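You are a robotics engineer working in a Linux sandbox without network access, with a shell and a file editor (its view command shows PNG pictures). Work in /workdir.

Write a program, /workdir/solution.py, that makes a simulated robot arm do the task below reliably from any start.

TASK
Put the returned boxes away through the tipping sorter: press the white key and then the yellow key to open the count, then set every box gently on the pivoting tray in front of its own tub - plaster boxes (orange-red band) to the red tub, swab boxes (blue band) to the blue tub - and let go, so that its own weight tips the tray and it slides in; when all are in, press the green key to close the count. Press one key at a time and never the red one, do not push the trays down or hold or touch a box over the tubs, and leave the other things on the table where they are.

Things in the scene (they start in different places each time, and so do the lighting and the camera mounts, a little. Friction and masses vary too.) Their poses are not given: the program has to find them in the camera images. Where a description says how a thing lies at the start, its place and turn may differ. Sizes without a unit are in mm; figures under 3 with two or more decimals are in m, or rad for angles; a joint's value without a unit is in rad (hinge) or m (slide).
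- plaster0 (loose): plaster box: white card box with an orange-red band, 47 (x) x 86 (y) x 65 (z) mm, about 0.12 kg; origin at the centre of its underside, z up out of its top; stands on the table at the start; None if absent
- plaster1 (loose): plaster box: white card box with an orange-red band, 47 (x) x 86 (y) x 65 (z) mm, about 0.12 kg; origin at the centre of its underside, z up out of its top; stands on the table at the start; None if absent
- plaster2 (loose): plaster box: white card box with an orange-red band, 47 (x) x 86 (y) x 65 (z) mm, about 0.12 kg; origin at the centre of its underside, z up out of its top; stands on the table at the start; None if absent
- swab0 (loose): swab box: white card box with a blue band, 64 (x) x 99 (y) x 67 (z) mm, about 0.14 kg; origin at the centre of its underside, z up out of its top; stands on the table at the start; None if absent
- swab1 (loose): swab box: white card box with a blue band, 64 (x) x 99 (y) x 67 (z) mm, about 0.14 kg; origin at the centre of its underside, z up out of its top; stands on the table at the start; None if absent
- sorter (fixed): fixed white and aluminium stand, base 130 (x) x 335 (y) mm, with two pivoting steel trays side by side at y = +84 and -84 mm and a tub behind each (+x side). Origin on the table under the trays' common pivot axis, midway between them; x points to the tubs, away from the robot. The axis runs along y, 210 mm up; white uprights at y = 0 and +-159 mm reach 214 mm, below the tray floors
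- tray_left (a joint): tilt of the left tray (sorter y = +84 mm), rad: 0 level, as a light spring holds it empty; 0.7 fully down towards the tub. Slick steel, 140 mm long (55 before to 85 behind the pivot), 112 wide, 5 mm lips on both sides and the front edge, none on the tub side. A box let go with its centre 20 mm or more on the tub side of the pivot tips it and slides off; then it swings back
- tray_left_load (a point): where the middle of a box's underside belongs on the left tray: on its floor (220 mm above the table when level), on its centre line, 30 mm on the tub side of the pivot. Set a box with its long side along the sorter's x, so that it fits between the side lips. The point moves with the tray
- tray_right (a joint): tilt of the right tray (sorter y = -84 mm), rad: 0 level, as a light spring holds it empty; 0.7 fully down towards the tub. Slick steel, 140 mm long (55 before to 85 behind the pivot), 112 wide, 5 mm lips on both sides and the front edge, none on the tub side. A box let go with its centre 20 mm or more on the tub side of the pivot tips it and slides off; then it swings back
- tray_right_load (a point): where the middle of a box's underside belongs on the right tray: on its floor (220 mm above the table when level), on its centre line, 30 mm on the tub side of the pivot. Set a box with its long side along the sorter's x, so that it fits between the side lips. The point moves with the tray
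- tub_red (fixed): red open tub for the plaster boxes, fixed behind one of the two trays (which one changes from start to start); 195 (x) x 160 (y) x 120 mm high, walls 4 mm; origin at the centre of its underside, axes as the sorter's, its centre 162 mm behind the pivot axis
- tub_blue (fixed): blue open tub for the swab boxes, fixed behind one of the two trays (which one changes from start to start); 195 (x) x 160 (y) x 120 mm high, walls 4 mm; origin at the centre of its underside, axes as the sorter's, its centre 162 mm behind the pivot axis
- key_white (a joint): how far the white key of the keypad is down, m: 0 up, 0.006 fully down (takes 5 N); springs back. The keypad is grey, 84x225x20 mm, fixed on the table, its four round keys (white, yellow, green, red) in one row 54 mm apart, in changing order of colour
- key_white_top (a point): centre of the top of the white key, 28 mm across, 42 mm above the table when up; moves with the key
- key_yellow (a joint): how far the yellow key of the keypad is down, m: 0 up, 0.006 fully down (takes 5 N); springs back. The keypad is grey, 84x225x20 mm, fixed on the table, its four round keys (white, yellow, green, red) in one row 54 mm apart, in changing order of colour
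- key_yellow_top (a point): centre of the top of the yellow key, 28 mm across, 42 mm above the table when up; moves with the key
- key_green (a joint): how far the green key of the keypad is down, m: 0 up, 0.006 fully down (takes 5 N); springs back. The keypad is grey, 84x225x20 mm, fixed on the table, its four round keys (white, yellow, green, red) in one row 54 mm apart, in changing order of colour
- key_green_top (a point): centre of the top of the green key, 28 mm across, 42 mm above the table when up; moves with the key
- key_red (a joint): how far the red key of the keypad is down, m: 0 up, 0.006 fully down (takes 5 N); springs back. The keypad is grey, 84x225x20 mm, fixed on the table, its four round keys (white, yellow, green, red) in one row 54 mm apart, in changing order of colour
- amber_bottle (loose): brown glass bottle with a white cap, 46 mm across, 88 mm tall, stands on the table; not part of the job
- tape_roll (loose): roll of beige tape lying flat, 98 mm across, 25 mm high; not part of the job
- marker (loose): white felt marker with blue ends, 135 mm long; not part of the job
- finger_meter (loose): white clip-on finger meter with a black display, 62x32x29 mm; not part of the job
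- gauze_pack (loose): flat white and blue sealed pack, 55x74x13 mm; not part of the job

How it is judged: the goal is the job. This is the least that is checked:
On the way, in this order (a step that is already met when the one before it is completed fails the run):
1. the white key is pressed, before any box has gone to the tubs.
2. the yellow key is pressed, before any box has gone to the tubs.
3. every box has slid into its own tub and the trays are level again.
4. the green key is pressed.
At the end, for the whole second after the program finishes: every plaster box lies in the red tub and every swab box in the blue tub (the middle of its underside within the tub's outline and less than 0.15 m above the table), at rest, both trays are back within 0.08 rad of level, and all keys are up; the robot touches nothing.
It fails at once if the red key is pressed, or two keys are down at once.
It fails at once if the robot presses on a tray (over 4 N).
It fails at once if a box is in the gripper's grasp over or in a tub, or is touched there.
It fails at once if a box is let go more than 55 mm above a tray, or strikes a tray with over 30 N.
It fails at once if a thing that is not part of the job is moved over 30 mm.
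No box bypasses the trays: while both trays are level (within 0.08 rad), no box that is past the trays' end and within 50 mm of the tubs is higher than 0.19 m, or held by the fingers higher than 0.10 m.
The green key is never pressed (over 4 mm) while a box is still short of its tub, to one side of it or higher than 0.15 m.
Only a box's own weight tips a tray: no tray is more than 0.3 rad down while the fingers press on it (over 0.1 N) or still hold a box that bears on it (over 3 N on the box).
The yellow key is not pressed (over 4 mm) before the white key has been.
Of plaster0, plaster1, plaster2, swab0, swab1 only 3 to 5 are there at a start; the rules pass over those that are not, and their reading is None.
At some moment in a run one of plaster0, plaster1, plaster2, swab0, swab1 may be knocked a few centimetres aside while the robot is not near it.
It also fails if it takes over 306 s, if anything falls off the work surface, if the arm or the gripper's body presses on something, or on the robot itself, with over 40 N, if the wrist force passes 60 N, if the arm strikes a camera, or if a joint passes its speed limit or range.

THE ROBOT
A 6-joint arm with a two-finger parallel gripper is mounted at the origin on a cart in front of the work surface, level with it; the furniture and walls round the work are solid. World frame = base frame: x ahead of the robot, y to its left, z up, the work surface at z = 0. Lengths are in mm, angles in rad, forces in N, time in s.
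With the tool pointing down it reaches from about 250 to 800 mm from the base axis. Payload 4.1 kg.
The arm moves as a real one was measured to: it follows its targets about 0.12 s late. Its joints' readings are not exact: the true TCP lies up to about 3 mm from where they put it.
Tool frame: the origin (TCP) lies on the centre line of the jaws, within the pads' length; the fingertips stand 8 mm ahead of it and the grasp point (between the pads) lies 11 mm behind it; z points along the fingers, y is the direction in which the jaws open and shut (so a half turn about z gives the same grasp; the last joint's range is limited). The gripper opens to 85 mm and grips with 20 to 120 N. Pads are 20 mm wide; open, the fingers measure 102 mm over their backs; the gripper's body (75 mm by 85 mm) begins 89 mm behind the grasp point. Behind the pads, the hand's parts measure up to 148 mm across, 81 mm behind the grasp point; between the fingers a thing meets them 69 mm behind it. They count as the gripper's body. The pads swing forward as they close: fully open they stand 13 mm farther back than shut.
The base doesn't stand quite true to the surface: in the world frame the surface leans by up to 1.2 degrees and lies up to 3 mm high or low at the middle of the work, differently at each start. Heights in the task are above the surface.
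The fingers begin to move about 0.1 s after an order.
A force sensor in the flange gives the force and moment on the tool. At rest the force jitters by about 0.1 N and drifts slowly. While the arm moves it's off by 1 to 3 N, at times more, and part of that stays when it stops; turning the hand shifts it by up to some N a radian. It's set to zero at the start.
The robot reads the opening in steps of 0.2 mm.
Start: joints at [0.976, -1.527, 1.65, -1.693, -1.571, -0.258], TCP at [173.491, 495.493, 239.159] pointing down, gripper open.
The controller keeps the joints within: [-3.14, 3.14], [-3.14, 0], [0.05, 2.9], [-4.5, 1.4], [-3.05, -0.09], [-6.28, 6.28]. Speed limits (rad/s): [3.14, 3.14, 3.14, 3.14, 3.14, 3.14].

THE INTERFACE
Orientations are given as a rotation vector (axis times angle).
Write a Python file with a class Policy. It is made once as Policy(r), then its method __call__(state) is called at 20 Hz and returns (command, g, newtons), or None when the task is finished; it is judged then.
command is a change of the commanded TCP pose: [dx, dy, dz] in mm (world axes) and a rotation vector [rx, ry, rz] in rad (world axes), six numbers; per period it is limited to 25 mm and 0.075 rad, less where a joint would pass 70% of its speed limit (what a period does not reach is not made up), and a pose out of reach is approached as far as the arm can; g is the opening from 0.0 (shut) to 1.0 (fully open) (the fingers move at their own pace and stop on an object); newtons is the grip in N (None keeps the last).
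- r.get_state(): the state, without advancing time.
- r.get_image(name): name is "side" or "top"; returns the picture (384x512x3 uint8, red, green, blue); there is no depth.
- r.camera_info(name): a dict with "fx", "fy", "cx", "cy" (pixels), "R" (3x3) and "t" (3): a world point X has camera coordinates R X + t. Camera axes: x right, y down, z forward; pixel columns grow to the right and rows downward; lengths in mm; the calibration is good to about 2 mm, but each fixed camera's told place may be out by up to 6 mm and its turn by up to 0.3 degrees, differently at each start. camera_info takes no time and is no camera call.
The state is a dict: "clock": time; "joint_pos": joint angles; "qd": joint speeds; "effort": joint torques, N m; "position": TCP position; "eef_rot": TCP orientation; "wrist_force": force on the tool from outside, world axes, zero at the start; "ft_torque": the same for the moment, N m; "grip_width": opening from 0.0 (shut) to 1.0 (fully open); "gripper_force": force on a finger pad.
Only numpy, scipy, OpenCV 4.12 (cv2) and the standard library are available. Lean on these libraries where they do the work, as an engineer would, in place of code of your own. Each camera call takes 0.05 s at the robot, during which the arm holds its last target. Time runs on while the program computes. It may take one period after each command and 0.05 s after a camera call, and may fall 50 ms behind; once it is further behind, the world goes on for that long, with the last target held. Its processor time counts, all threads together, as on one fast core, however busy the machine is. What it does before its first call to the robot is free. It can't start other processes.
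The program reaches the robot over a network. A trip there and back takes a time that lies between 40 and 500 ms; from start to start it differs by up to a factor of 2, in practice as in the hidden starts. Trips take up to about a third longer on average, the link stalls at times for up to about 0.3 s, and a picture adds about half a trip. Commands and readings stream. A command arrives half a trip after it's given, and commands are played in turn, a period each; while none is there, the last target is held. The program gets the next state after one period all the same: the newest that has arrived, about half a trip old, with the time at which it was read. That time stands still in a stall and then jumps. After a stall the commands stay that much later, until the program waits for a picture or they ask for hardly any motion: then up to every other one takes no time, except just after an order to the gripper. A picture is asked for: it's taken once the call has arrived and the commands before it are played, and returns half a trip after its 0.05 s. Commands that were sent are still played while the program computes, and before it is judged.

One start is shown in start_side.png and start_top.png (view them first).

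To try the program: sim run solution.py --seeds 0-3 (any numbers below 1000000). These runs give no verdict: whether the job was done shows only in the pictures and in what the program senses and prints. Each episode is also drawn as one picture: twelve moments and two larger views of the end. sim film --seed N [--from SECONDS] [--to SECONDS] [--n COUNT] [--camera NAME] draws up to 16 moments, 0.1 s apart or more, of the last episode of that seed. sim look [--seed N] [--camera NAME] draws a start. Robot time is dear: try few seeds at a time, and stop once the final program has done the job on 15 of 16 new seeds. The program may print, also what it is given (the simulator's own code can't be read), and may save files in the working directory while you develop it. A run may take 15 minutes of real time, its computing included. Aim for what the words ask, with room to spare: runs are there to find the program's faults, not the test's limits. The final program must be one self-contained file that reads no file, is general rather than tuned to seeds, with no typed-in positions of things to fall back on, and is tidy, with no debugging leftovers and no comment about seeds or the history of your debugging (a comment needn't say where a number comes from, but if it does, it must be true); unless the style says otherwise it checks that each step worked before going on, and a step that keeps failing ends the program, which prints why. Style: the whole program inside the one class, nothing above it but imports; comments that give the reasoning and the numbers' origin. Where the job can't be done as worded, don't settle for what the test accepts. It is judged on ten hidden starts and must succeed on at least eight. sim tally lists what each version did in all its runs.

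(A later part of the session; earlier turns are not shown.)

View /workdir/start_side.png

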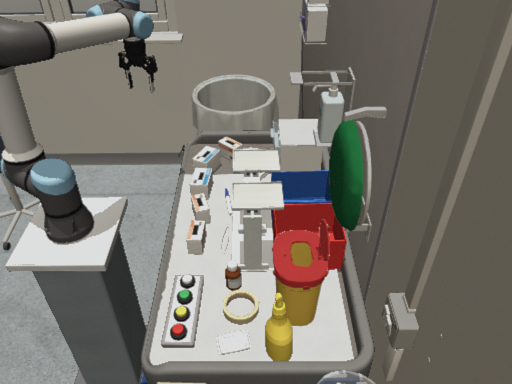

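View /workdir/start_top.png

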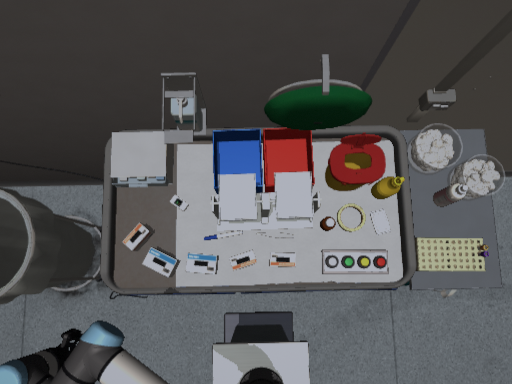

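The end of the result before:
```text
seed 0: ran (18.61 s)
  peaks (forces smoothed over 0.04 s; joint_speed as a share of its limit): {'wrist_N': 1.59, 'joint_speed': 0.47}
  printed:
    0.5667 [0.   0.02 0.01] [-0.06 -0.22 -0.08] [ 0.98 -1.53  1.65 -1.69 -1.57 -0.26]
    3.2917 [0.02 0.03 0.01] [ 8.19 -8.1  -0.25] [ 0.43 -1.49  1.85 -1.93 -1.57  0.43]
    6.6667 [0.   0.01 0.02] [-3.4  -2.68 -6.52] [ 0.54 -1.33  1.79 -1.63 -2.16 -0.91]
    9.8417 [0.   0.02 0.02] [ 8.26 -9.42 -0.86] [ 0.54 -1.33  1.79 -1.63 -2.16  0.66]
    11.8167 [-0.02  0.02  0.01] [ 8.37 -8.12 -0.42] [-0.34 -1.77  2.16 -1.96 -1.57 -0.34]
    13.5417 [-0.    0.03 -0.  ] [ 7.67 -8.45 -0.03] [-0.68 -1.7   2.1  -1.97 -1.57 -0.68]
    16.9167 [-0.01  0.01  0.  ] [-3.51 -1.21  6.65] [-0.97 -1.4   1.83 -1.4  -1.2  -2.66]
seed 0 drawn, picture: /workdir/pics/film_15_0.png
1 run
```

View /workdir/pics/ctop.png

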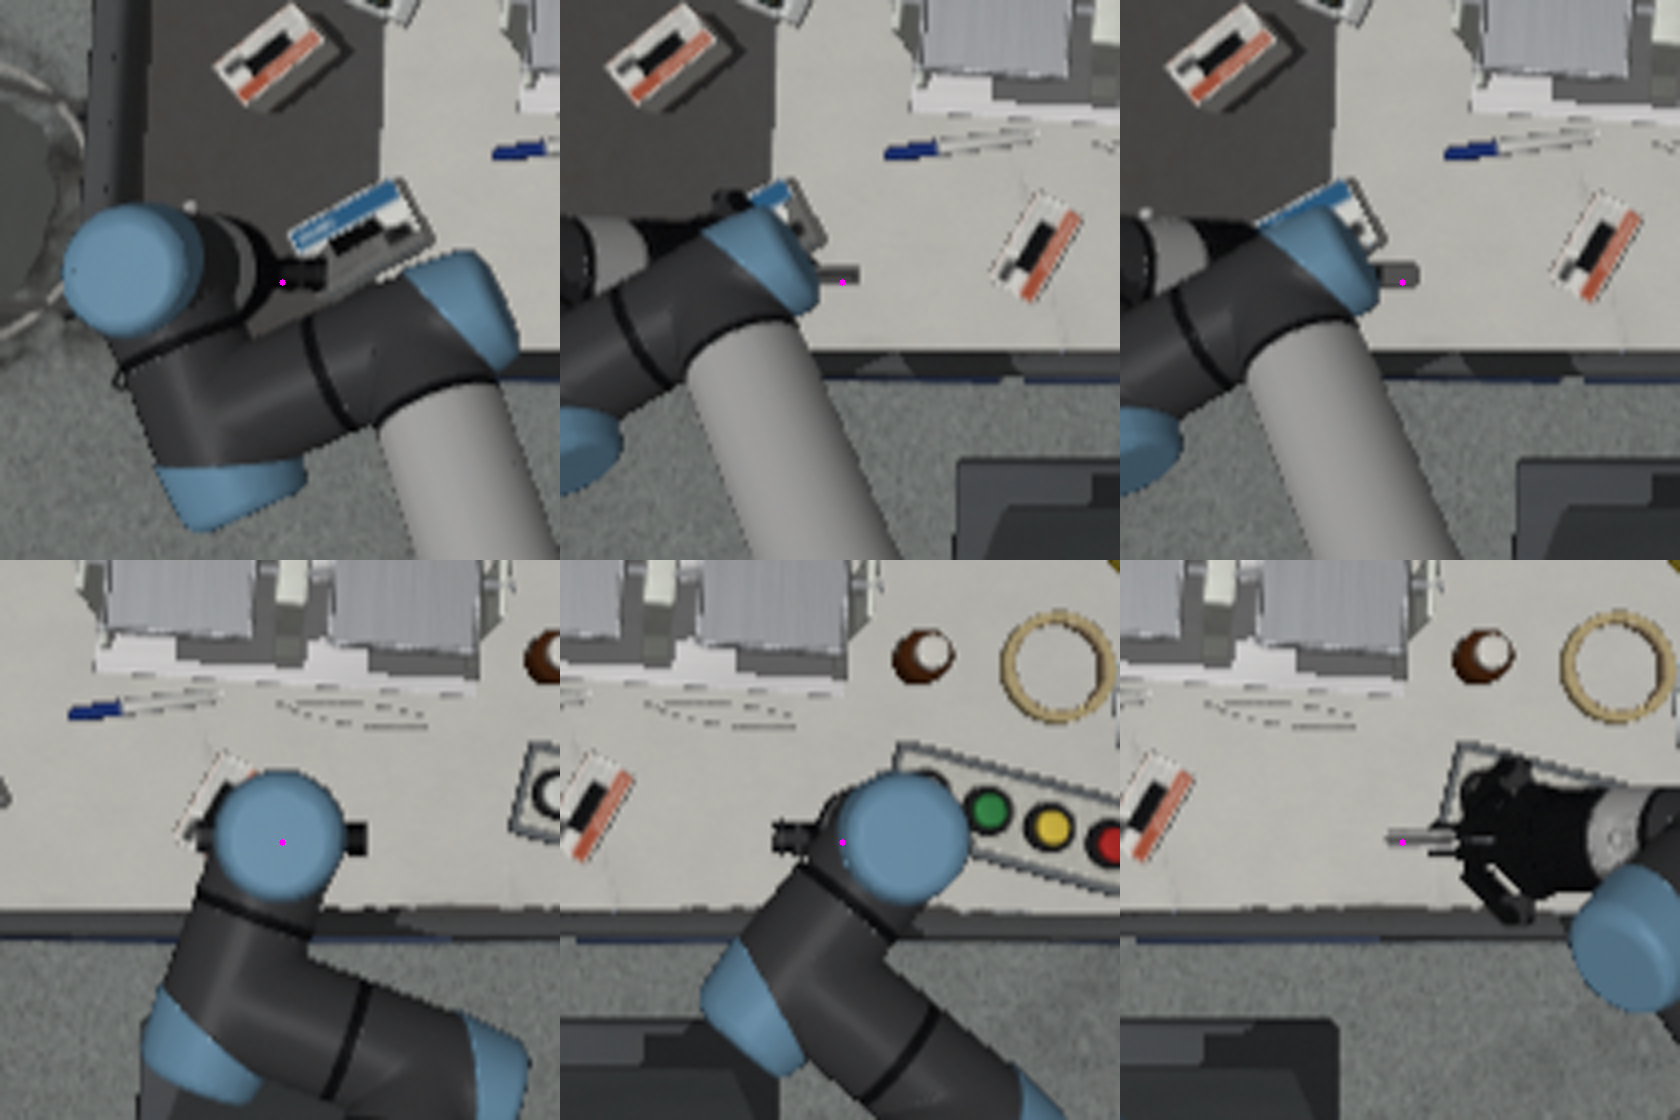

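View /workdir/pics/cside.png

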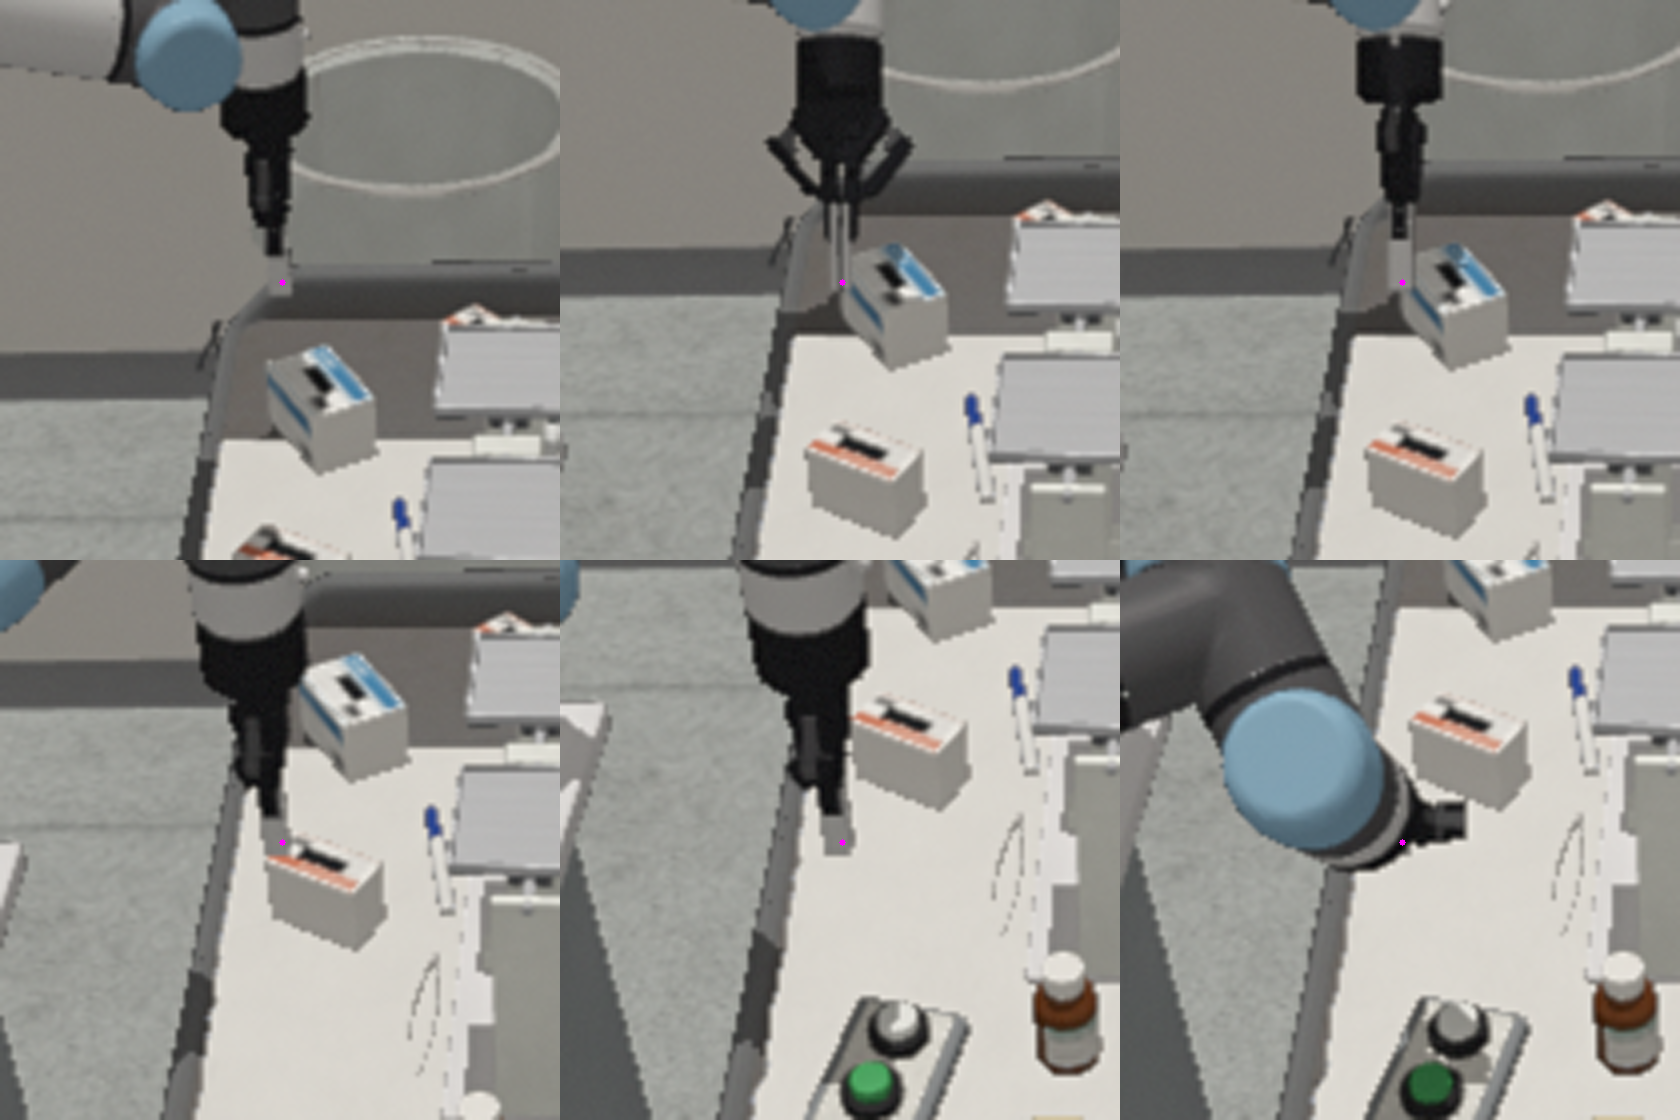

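```bash
cd /workdir; cat > solution.py <<'E'
import itertools

import cv2
import numpy as np
from scipy import ndimage, optimize
from scipy.spatial.transform import Rotation


class Policy:
    """Opens the count, sends every box through the tipping sorter, closes the count.

    Everything is located in the top camera, after that camera has been calibrated against
    the arm's own wrist; heights come from touch. The job is a generator that yields one
    command per period. Units: mm, rad, N, s. A pose on the table is (x, y, yaw).
    """

    class Failure(Exception):
        """A step that could not be made to work."""

    PERIOD = 0.05

    # Sizes are (length, width, height) from the task. A box's yaw is that of its long side.
    # The printed band (half length, near and far edge from the centre line) and the black bar
    # in the middle of the lid (half sizes) were measured on averaged top pictures.
    # "sign" is the sign of red minus blue on the band.
    BOXES = {
        "plaster": dict(size=(86, 47, 65), band=(41.5, 8.0, 21.5), sign=1, tub="red"),
        "swab": dict(size=(99, 64, 67), band=(47.5, 12.5, 29.5), sign=-1, tub="blue"),
    }
    BAR = (21.5, 7.0)

    # Sorter and keypad, from the task.
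    TRAY_Y, TRAY_Z, TRAY_END, TRAY_FRONT, TRAY_HALF = 84, 220, 85, -55, 56
    TUB_X, TUB_Z, TUB_HALF = 162, 120, 80
    KEY_Z, KEY_PITCH, KEY_TRAVEL = 42, 54, 6
    # The load point is 30 mm past the pivot; a box tips from 20 mm and is over the tub from
    # 64 mm, so 3 mm more buys margin on the tight side.
    LOAD_X = 33

    # Hand, from the task. The wrist cap's height above the TCP was measured in the pictures.
    TIP, MAX_OPENING = 8, 85
    CAP_HEIGHT, CAP_RADIUS = 320, 39
    # TCP below a box's lid: enough pad on the card, fingertips above the low clutter.
    GRASP_DEPTH = 22
    GRIP = 30
    # TCP height for travel: a held box hangs 45 mm below it and clears the tray lips by 45 mm.
    TRAVEL_Z = 315
    # Folded back near the base, the arm hides nothing on the table from the top camera.
    PARK = (275, 0, TRAVEL_Z)

    # OpenCV hue ranges (0 to 180; red wraps round).
    HUES = {"red": (172, 186), "yellow": (19, 36), "green": (55, 85), "blue": (100, 120),
            "cap": (94, 110)}

    def __init__(self, r):
        self.r = r
        self.state = r.get_state()
        self.camera = r.camera_info("top")
        self.target = np.array(self.state["position"], float)
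        x_axis = Rotation.from_rotvec(self.state["eef_rot"]).apply([1, 0, 0])
        self.yaw = np.arctan2(x_axis[1], x_axis[0])
        self.opening = self.MAX_OPENING
        self.touches = []
        self.sorter = self.keys = self.tub_side = None
        self.job = self.run()

    def __call__(self, state):
        self.state = state
        try:
            return next(self.job), self.opening / self.MAX_OPENING, self.GRIP
        except StopIteration:
            return None
        except self.Failure as why:
            print(f"Stopped at {state['clock']:.0f} s: {why}")
            return None

    # ------------------------------------------------------------------ geometry

    @staticmethod
    def to_world(pose, points):
        """Points (..., 2) given in the frame of a pose, in the world."""
        c, s = np.cos(pose[2]), np.sin(pose[2])
        return np.asarray(points, float) @ [[c, s], [-s, c]] + pose[:2]

    @staticmethod
    def to_local(pose, points):
        c, s = np.cos(pose[2]), np.sin(pose[2])
        return (np.asarray(points, float) - pose[:2]) @ [[c, -s], [s, c]]

    @staticmethod
    def wrap(angle, period=2 * np.pi):
        return (angle + period / 2) % period - period / 2

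    @staticmethod
    def grid(xs, ys):
        return np.stack(np.meshgrid(xs, ys, indexing="ij"), axis=-1)

    @staticmethod
    def pixels(camera, points):
        seen = points @ camera["R"].T + camera["t"]
        return seen[..., :2] / seen[..., 2:] * [camera["fx"], camera["fy"]] + [camera["cx"], camera["cy"]]

    def surface(self, xy):
        """World height of the table at xy: a plane through the places touched so far.

        The task's bounds (3 mm at the middle of the work, 1.2 degrees of lean) serve as the
        prior, so the plane is level until something has been touched.
        """
        middle = (500, 0)
        rows, heights = list(np.diag([1 / 3.0, 1 / 0.012, 1 / 0.012])), [0, 0, 0]
        for x, y, z in self.touches:
            rows.append([1, x - middle[0], y - middle[1]])
            heights.append(z)
        plane = np.linalg.lstsq(np.array(rows), np.array(heights, float), rcond=None)[0]
        return plane[0] + (np.asarray(xy) - middle) @ plane[1:]

    def sample(self, image, xy, height):
        """The image's values at the places xy (..., 2) that lie `height` above the table."""
        points = np.concatenate([xy, (self.surface(xy) + height)[..., None]], axis=-1)
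        uv = self.pixels(self.camera, points)
        if image.ndim == 3:
            return cv2.remap(image, uv.astype(np.float32), None, cv2.INTER_LINEAR)
        return ndimage.map_coordinates(image, [uv[..., 1], uv[..., 0]], order=1, mode="nearest")

    def work_area(self, step):
        """A grid over all that the arm can reach ahead of it, and the tubs beyond."""
        return self.grid(np.arange(280, 900, step), np.arange(-560, 560, step))

    # ------------------------------------------------------------------ vision

    def colour_mask(self, image, colour, saturation=130):
        hue, sat, value = cv2.split(cv2.cvtColor(image, cv2.COLOR_RGB2HSV).astype(np.int16))
        low, high = self.HUES[colour]
        return ((hue - low) % 180 <= high - low) & (sat > saturation) & (value > 35)

    @staticmethod
    def blobs(mask, places):
        """(area, centre) of each patch of a mask over the regular grid `places`."""
        _, _, stats, centres = cv2.connectedComponentsWithStats(mask.astype(np.uint8))
        step = places[1, 1] - places[0, 0]
        return [(s[cv2.CC_STAT_AREA] * step.prod(), places[0, 0] + c[::-1] * step)
                for s, c in zip(stats[1:], centres[1:])]

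    @staticmethod
    def edge(start, end, normal):
        """Pairs of points half a pixel (1.7 mm) ahead of and behind an edge, along its normal."""
        line = np.linspace(start, end, int(np.hypot(*np.subtract(end, start)) / 2) + 2)
        return np.stack([line + 1.7 * np.array(normal), line - 1.7 * np.array(normal)])

    def outline(self, x0, x1, y0, y1):
        """Edge pairs (outside, inside) of a rectangle, leaving out its blurred corners."""
        return np.concatenate([self.edge((x0 + 2, y0), (x1 - 2, y0), (0, -1)),
                               self.edge((x0 + 2, y1), (x1 - 2, y1), (0, 1)),
                               self.edge((x0, y0 + 2), (x0, y1 - 2), (-1, 0)),
                               self.edge((x1, y0 + 2), (x1, y1 - 2), (1, 0))], axis=1)

    def contrast(self, pose, edges):
        """Summed step of grey level across the (image, point pairs, height) edges at a pose."""
        total = 0.0
        for image, pairs, height in edges:
            ahead, behind = self.sample(image, self.to_world(pose, pairs), height)
            total += (ahead - behind).sum()
        return total

    def align(self, pose, edges):
        """The nearby pose at which the edges are sharpest."""
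        scale = np.array([1, 1, 0.02])
        fit = optimize.minimize(
            lambda d: -self.contrast(pose + d * scale, edges), np.zeros(3), method="Nelder-Mead",
            options=dict(initial_simplex=np.vstack([np.zeros(3), 2 * np.eye(3)]), xatol=0.1, fatol=np.inf))
        return pose + fit.x * scale

    def find_cap(self, image, point):
        """Pixel centre of the blue wrist cap expected at a world point, or None."""
        expected = self.pixels(self.camera, point)
        radius = self.CAP_RADIUS * self.camera["fx"] / (self.camera["R"] @ point + self.camera["t"])[2]
        mask = self.colour_mask(image, "cap", saturation=45).astype(np.uint8)
        mask = cv2.morphologyEx(mask, cv2.MORPH_OPEN, np.ones((3, 3), np.uint8))
        _, _, stats, centres = cv2.connectedComponentsWithStats(mask)
        for (_, _, width, height, area), centre in zip(stats[1:], centres[1:]):
            whole = 0.85 < area / (np.pi * radius ** 2) < 1.3 and max(width, height) < 2.5 * radius
            if whole and np.linalg.norm(centre - expected) < radius / 2:
                return centre
        return None

    def fit_camera(self, points, seen):
        """Shifts and turns the camera, within what the task allows, to put points where seen."""
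        told = self.camera
        centre = -told["R"].T @ told["t"]

        def adjusted(d):
            # d is in standard deviations: 0.6 of the stated 6 mm and 0.3 degrees.
            turn = Rotation.from_rotvec(d[3:] * 0.003).as_matrix() @ told["R"]
            return dict(told, R=turn, t=-turn @ (centre + d[:3] * 3.6))

        def misses(d):
            return (self.pixels(adjusted(d), points) - seen).ravel()

        fit = optimize.least_squares(lambda d: np.r_[misses(d) / 0.3, d], np.zeros(6))
        self.camera = adjusted(fit.x)
        return np.abs(misses(fit.x)).max()

    def find_keys(self, image):
        """The places of the four keys by colour, or None.

        The three coloured keys fix the row. The white key, which looks like the keypad, is in
        whichever free slot shows a bright top inside a black collar.
        """
        places = self.work_area(2.0)
        view = self.sample(image, places, self.KEY_Z)
        colours = ("red", "yellow", "green")
        spots = [[centre for area, centre in self.blobs(self.colour_mask(view, c, 90), places)
                  if 300 < area < 1100] for c in colours]
        brightness = np.log(image.max(axis=2) + 10.0)
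        turns = np.linspace(0, 2 * np.pi, 24, endpoint=False)
        circle = np.c_[np.cos(turns), np.sin(turns)]
        best, keys = 0.4, None
        for trio, slots in itertools.product(itertools.product(*spots), itertools.permutations(range(4))):
            row = np.c_[np.ones(4), slots]
            line = np.linalg.lstsq(row[:3], np.array(trio), rcond=None)[0]
            tops = row @ line
            if np.abs(tops[:3] - trio).max() > 4 or abs(np.linalg.norm(line[1]) - self.KEY_PITCH) > 4:
                continue
            top, collar = (np.median(self.sample(brightness, tops[3] + r * circle, self.KEY_Z))
                           for r in (7, 17))
            if top - collar > best:
                best, keys = top - collar, dict(zip(colours + ("white",), tops))
        return keys

    def tray_end(self, side):
        """Edge pairs (on the tray, over the tub) along the open end of a tray; left is side 1."""
        y = side * self.TRAY_Y
        return self.edge((self.TRAY_END, y - 50), (self.TRAY_END, y + 50), (-1, 0))

    def find_sorter(self, image):
        """The sorter's pose and the side of each tub, or None.

        The pair of tubs gives a first guess. It is refined on the edges where steel or table
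        meets a tub, in the darkest colour channel, which is low on both tubs in any light.
        """
        places = self.work_area(3.0)
        view = self.sample(image, places, self.TUB_Z)
        reds, blues = ([centre for area, centre in self.blobs(self.colour_mask(view, c), places)
                        if area > 10000] for c in ("red", "blue"))
        pairs = [(red, blue) for red in reds for blue in blues
                 if abs(np.linalg.norm(red - blue) - 2 * self.TRAY_Y) < 25]
        if len(pairs) != 1:
            return None
        red, blue = pairs[0]
        red_side = 1 if red[1] > blue[1] else -1
        left = (red - blue) * red_side
        guess = np.r_[(red + blue) / 2, np.arctan2(-left[0], left[1])]
        # The trays hide the tubs' near ends, which puts the visible middle some 15 mm farther.
        guess[:2] = self.to_world(guess, (-self.TUB_X - 15, 0))

        pale = image.min(axis=2).astype(np.float32)
        rim = self.TRAY_Y + self.TUB_HALF
        inner, outer = self.TRAY_Y - self.TRAY_HALF, self.TRAY_Y + self.TRAY_HALF
        trays, tubs = [], []
        for side in (1, -1):
            trays += [self.tray_end(side),
                      self.edge((55, side * inner), (82, side * inner), (0, side)),
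                      self.edge((55, side * outer), (82, side * outer), (0, -side))]
            tubs.append(self.edge((90, side * rim), (200, side * rim), (0, side)))

        def edges(grey):
            return [(grey, np.concatenate(trays, axis=1), self.TRAY_Z),
                    (grey, np.concatenate(tubs, axis=1), self.TUB_Z)]

        coarse = edges(cv2.GaussianBlur(pale, (0, 0), 1.5))
        starts = guess + list(itertools.product(range(-30, 31, 6), (-8, 0, 8), (-0.06, 0, 0.06)))
        pose = max(starts, key=lambda start: self.contrast(start, coarse))
        pose = self.align(self.align(pose, coarse), edges(pale))
        return pose, {"red": red_side, "blue": -red_side}

    def find_boxes(self, image, places, base=0):
        """The boxes standing `base` above the table within a 3 mm grid of places.

        A lid is a black bar with a coloured band on one side and white card on the other. Both
        are judged as ratios (log brightness, log red over blue), which shadows do not change.
        """
        logs = np.log(image.astype(np.float32) + 8)
        red_blue = image[..., 0].astype(np.float32) - image[..., 2]
        green = image[..., 1].astype(np.float32)
        window = self.grid(np.arange(-60, 61, 3.0), np.arange(-60, 61, 3.0))
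        yaws = np.radians(np.arange(0, 360, 10))

        def mean_over(layer, local, half_length, near, far):
            inside = (np.abs(local[..., 0]) < half_length) & (local[..., 1] > near) & (local[..., 1] < far)
            return cv2.filter2D(layer, -1, inside.astype(np.float32) / inside.sum())

        found = []
        for kind, spec in self.BOXES.items():
            length, width, height = spec["size"]
            half, near, far = spec["band"]
            view = self.sample(logs, places, base + height)
            light = view.max(axis=2)
            tint = spec["sign"] * (view[..., 0] - view[..., 2])
            scores = []
            for yaw in yaws:
                local = self.to_local(np.array([0, 0, yaw]), window)
                bar, band, card = (18, -5, 5), (half - 4, near + 2, far - 2), (20, 2 - width / 2, -10)
                bar_light = mean_over(light, local, *bar)
                # Each term is scaled to be about 1 on a lid.
                scores.append(np.minimum.reduce([
                    (mean_over(light, local, *card) - bar_light) / 1.5,
                    (mean_over(light, local, *band) - bar_light) / 1.4,
                    (mean_over(tint, local, *band) - np.abs(mean_over(tint, local, *card))) / 0.55]))
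            score, turn = np.max(scores, axis=0), np.argmax(scores, axis=0)
            edges = [(green, self.outline(-self.BAR[0], self.BAR[0], -self.BAR[1], self.BAR[1]), base + height),
                     (-spec["sign"] * red_blue, self.outline(-half, half, near, far), base + height)]
            peaks = (score > 0.55) & (score == ndimage.maximum_filter(score, 21))
            for i, j in np.argwhere(peaks):
                start = np.r_[places[i, j], yaws[turn[i, j]]]
                pose = max((self.align(start + [0, 0, twist], edges) for twist in (-0.1, 0.1)),
                           key=lambda p: self.contrast(p, edges))
                found.append(dict(kind=kind, pose=pose, base=base, score=score[i, j], **spec))
        return found
E
cat > a2.py <<'E'
from ld import *
import time,importlib,solution
class R:
    def __init__(s,d): s.d=d
    def get_state(s): return s.d['st']
    def camera_info(s,n): return s.d[n+'_i']
def mk(d):
    if not hasattr(solution.Policy,'run'): solution.Policy.run=lambda s:None
    return solution.Policy(R(d))
if __name__=='__main__':
  ims=[]
  for k,d in enumerate(D):
    P=mk(d); im=d['top']; t=time.process_time()
    keys=P.find_keys(im); t1=time.process_time(); so,side=P.find_sorter(im); t2=time.process_time(); B=P.find_boxes(im,P.work_area(3.)); t3=time.process_time()
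    print(k,so.round(3),side['red'],[(b['kind'][0],round(float(b['score']),2),*P.to_local(so,b['pose'][:2]).round().tolist()) for b in B],np.round([t1-t,t2-t1,t3-t2],2))
    S=4; o=cv2.resize(im,None,fx=S,fy=S,interpolation=cv2.INTER_CUBIC)
    def poly(pose,x0,x1,y0,y1,z,col):
        w=P.to_world(pose,[(x0,y0),(x1,y0),(x1,y1),(x0,y1)]); uv=(proj(P.camera,np.c_[w,[z]*4])+.5)*S-.5
        cv2.polylines(o,[(uv*16).astype(np.int32)],True,col,1,cv2.LINE_AA,4)
    for b in B: L,W,H=b['size']; poly(b['pose'],-L/2,L/2,-W/2,W/2,H,(0,255,0))
    for s in(1,-1): poly(so,-55,85,s*84-56,s*84+56,220,(255,0,255)); poly(so,64.5,259.5,s*84-80,s*84+80,120,(255,255,0))
    for c,p in keys.items():
        u=((proj(P.camera,[*p,42])+.5)*S).astype(int); cv2.putText(o,c[0],tuple(u-[4,-4]),0,.5,(255,0,255),2)
    ims.append(o[115*S:295*S,110*S:410*S])
  for k in range(0,len(ims)-1,4): 
    q=(ims[k:k+4]*2)[:4]; save(f'f{k//4}',np.vstack([np.hstack(q[:2]),np.hstack(q[2:])]))
  L=pickle.load(open(sorted(glob.glob('d/c*.pkl'))[-1],'rb'))
  for d in [L[1],L[4],L[5]]:
    P=mk(d);p=d['st']['position']+[0,0,320];m=P.colour_mask(d['top'],'cap',45);n,l,st,ce=cv2.connectedComponentsWithStats(m.astype(np.uint8));e=proj(P.camera,p);i=np.argmin(np.linalg.norm(ce-e,axis=1))
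    print(e,ce[i],st[i],np.sqrt(st[i,4]/np.pi)*(P.camera['R']@p+P.camera['t'])[2]/415.16,P.find_cap(d['top'],p))
E
python3 a2.py
```

View /workdir/pics/f0.png

View /workdir/pics/f2.png

```text
0 [ 6.03075e+02 -7.43600e+00 -6.20000e-02] -1 [('p', 0.68, -175.0, -371.0), ('p', 0.62, -181.0, -325.0), ('p', 1.03, -177.0, 49.0), ('p', 1.01, -35.0, 376.0), ('s', 1.1, -184.0, 286.0), ('s', 0.57, 233.0, 192.0)] [0.06 0.08 1.78]
1 [5.94536e+02 6.21530e+01 5.40000e-02] -1 [('p', 0.68, -217.0, -363.0), ('p', 0.73, -206.0, -315.0), ('p', 0.98, -162.0, 132.0), ('p', 0.56, 87.0, -536.0), ('s', 1.08, -179.0, -95.0), ('s', 1.08, -38.0, 257.0)] [0.05 0.07 2.26]
2 [5.95512e+02 7.78100e+00 1.50000e-02] -1 [('p', 0.58, -189.0, -265.0), ('p', 1.03, -174.0, 308.0), ('p', 1.0, -171.0, 166.0), ('p', 1.01, -53.0, 407.0), ('s', 1.08, -173.0, -85.0), ('s', 1.12, -167.0, 15.0), ('s', 0.68, 258.0, 189.0)] [0.03 0.04 1.91]
3 [5.92487e+02 2.74290e+01 2.00000e-02] 1 [('p', 1.0, -163.0, 201.0), ('p', 0.99, -163.0, 6.0), ('p', 1.03, -163.0, -138.0), ('p', 0.64, 164.0, 165.0), ('s', 1.12, -163.0, 361.0), ('s', 1.12, -54.0, 291.0), ('s', 0.59, 127.0, -162.0), ('s', 0.61, 188.0, -162.0)] [0.04 0.06 2.15]
4 [ 6.00942e+02  1.79920e+01 -5.70000e-02] -1 [('p', 0.56, -168.0, -259.0), ('p', 0.88, -172.0, 19.0), ('p', 0.86, -159.0, -105.0), ('p', 0.89, -183.0, 394.0), ('p', 0.56, 39.0, -493.0), ('p', 0.6, 133.0, -487.0), ('p', 0.64, 161.0, -162.0), ('p', 0.67, 161.0, -162.0), ('p', 0.55, 250.0, -300.0), ('p', 0.55, 240.0, -178.0), ('s', 1.12, -186.0, 145.0), ('s', 0.8, 151.0, 162.0), ('s', 0.69, 223.0, 193.0)] [0.04 0.06 2.09]
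5 [ 5.99909e+02  3.89760e+01 -2.40000e-02] 1 [('p', 0.85, -193.0, 134.0), ('p', 0.88, -177.0, -82.0), ('p', 0.87, -46.0, 308.0), ('p', 0.67, 23.0, -514.0), ('p', 0.56, 62.0, 24.0), ('p', 0.67, 124.0, -512.0), ('p', 0.69, 149.0, 167.0), ('p', 0.67, 189.0, 165.0), ('p', 0.61, 237.0, 148.0), ('s', 1.12, -181.0, 13.0), ('s', 1.15, -177.0, 238.0), ('s', 0.76, 85.0, -156.0)] [0.04 0.06 2.24]
6 [6.06033e+02 4.59910e+01 1.00000e-03] -1 [('p', 0.77, -190.0, 120.0), ('p', 0.74, -183.0, -180.0), ('p', 0.74, -176.0, 9.0), ('s', 1.06, -185.0, 382.0), ('s', 0.87, -62.0, 301.0), ('s', 0.62, 180.0, 163.0)] [0.04 0.04 2.01]
7 [ 5.97082e+02  3.86700e+00 -3.00000e-02] -1 [('p', 0.57, -193.0, -301.0), ('p', 0.58, -186.0, -242.0), ('p', 1.05, -183.0, 230.0), ('p', 1.06, -170.0, 333.0), ('p', 0.58, -51.0, -214.0), ('p', 1.08, -43.0, 323.0), ('p', 0.57, 24.0, -480.0), ('p', 0.57, 79.0, -338.0), ('p', 0.58, 133.0, -477.0), ('p', 0.63, 146.0, -163.0), ('p', 0.64, 199.0, -163.0), ('s', 1.17, -179.0, -87.0), ('s', 1.23, -162.0, 32.0), ('s', 0.76, 171.0, 162.0), ('s', 0.75, 241.0, 191.0)] [0.04 0.07 2.31]
8 [ 6.01843e+02 -1.99060e+01  4.30000e-02] 1 [('p', 0.56, -195.0, -375.0), ('p', 0.6, -196.0, -323.0), ('p', 0.88, -176.0, 75.0), ('p', 0.88, -43.0, 336.0), ('p', 0.61, 92.0, -465.0), ('p', 0.61, 120.0, 162.0), ('p', 0.59, 245.0, 191.0), ('s', 1.07, -175.0, 270.0), ('s', 1.08, -170.0, -58.0), ('s', 0.62, 59.0, -23.0), ('s', 0.74, 144.0, -163.0)] [0.04 0.07 2.2 ]
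9 [ 6.11982e+02 -1.46300e+00  2.90000e-02] 1 [('p', 1.04, -201.0, 142.0), ('p', 0.64, -210.0, -331.0), ('p', 0.59, -203.0, -234.0), ('p', 1.07, -152.0, 303.0), ('p', 0.56, -74.0, -217.0), ('p', 0.56, 72.0, 25.0), ('p', 0.62, 97.0, -480.0), ('p', 0.84, 103.0, 163.0), ('p', 0.6, 239.0, 196.0), ('s', 1.18, -187.0, -79.0), ('s', 1.14, -30.0, 392.0), ('s', 0.58, 57.0, -18.0), ('s', 0.82, 154.0, -161.0)] [0.04 0.07 2.34]
10 [ 5.96338e+02  1.49810e+01 -4.80000e-02] -1 [('p', 0.79, -182.0, 150.0), ('p', 0.74, -168.0, 26.0), ('p', 0.89, -157.0, 314.0), ('s', 0.65, -164.0, -91.0)] [0.04 0.06 1.99]
11 [5.78134e+02 4.20360e+01 1.30000e-02] 1 [('p', 1.03, -175.0, -130.0), ('p', 0.57, -168.0, -290.0), ('p', 0.56, -155.0, -235.0), ('p', 0.96, -152.0, 94.0), ('s', 1.1, -140.0, 248.0), ('s', 1.11, -102.0, 370.0)] [0.04 0.07 2.11]
12 [ 5.96748e+02  4.57040e+01 -1.30000e-02] 1 [('p', 1.04, -186.0, 144.0), ('p', 1.06, -101.0, 354.0), ('p', 0.56, -41.0, -267.0), ('p', 0.6, 25.0, -523.0), ('p', 0.55, 74.0, -383.0), ('p', 0.61, 66.0, 21.0), ('p', 0.64, 123.0, -521.0), ('p', 0.74, 145.0, 164.0), ('p', 0.65, 245.0, 146.0), ('s', 1.19, -172.0, -65.0), ('s', 0.67, 173.0, -163.0)] [0.04 0.07 2.32]
13 [ 6.09102e+02  4.82280e+01 -3.20000e-02] -1 [('p', 0.8, -170.0, -140.0), ('p', 0.93, -185.0, 273.0), ('p', 0.92, -98.0, 357.0), ('s', 0.68, -188.0, 4.0), ('s', 0.73, -172.0, 122.0)] [0.04 0.07 2.  ]
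[118.60304923 261.24001995] [116.67420349 258.73381295] [ 99 242  36  35 973] 41.18954983847145 [116.67420349 258.73381295]
[259.6368139  261.67076238] [259.24627721 260.90950745] [243 245  34  33 873] 39.686745281968975 [259.24627721 260.90950745]
[322.72403565 261.82927288] [323.1819209  260.98305085] [307 244  34  35 885] 39.90310099055657 [323.16534541 261.00453001]
```

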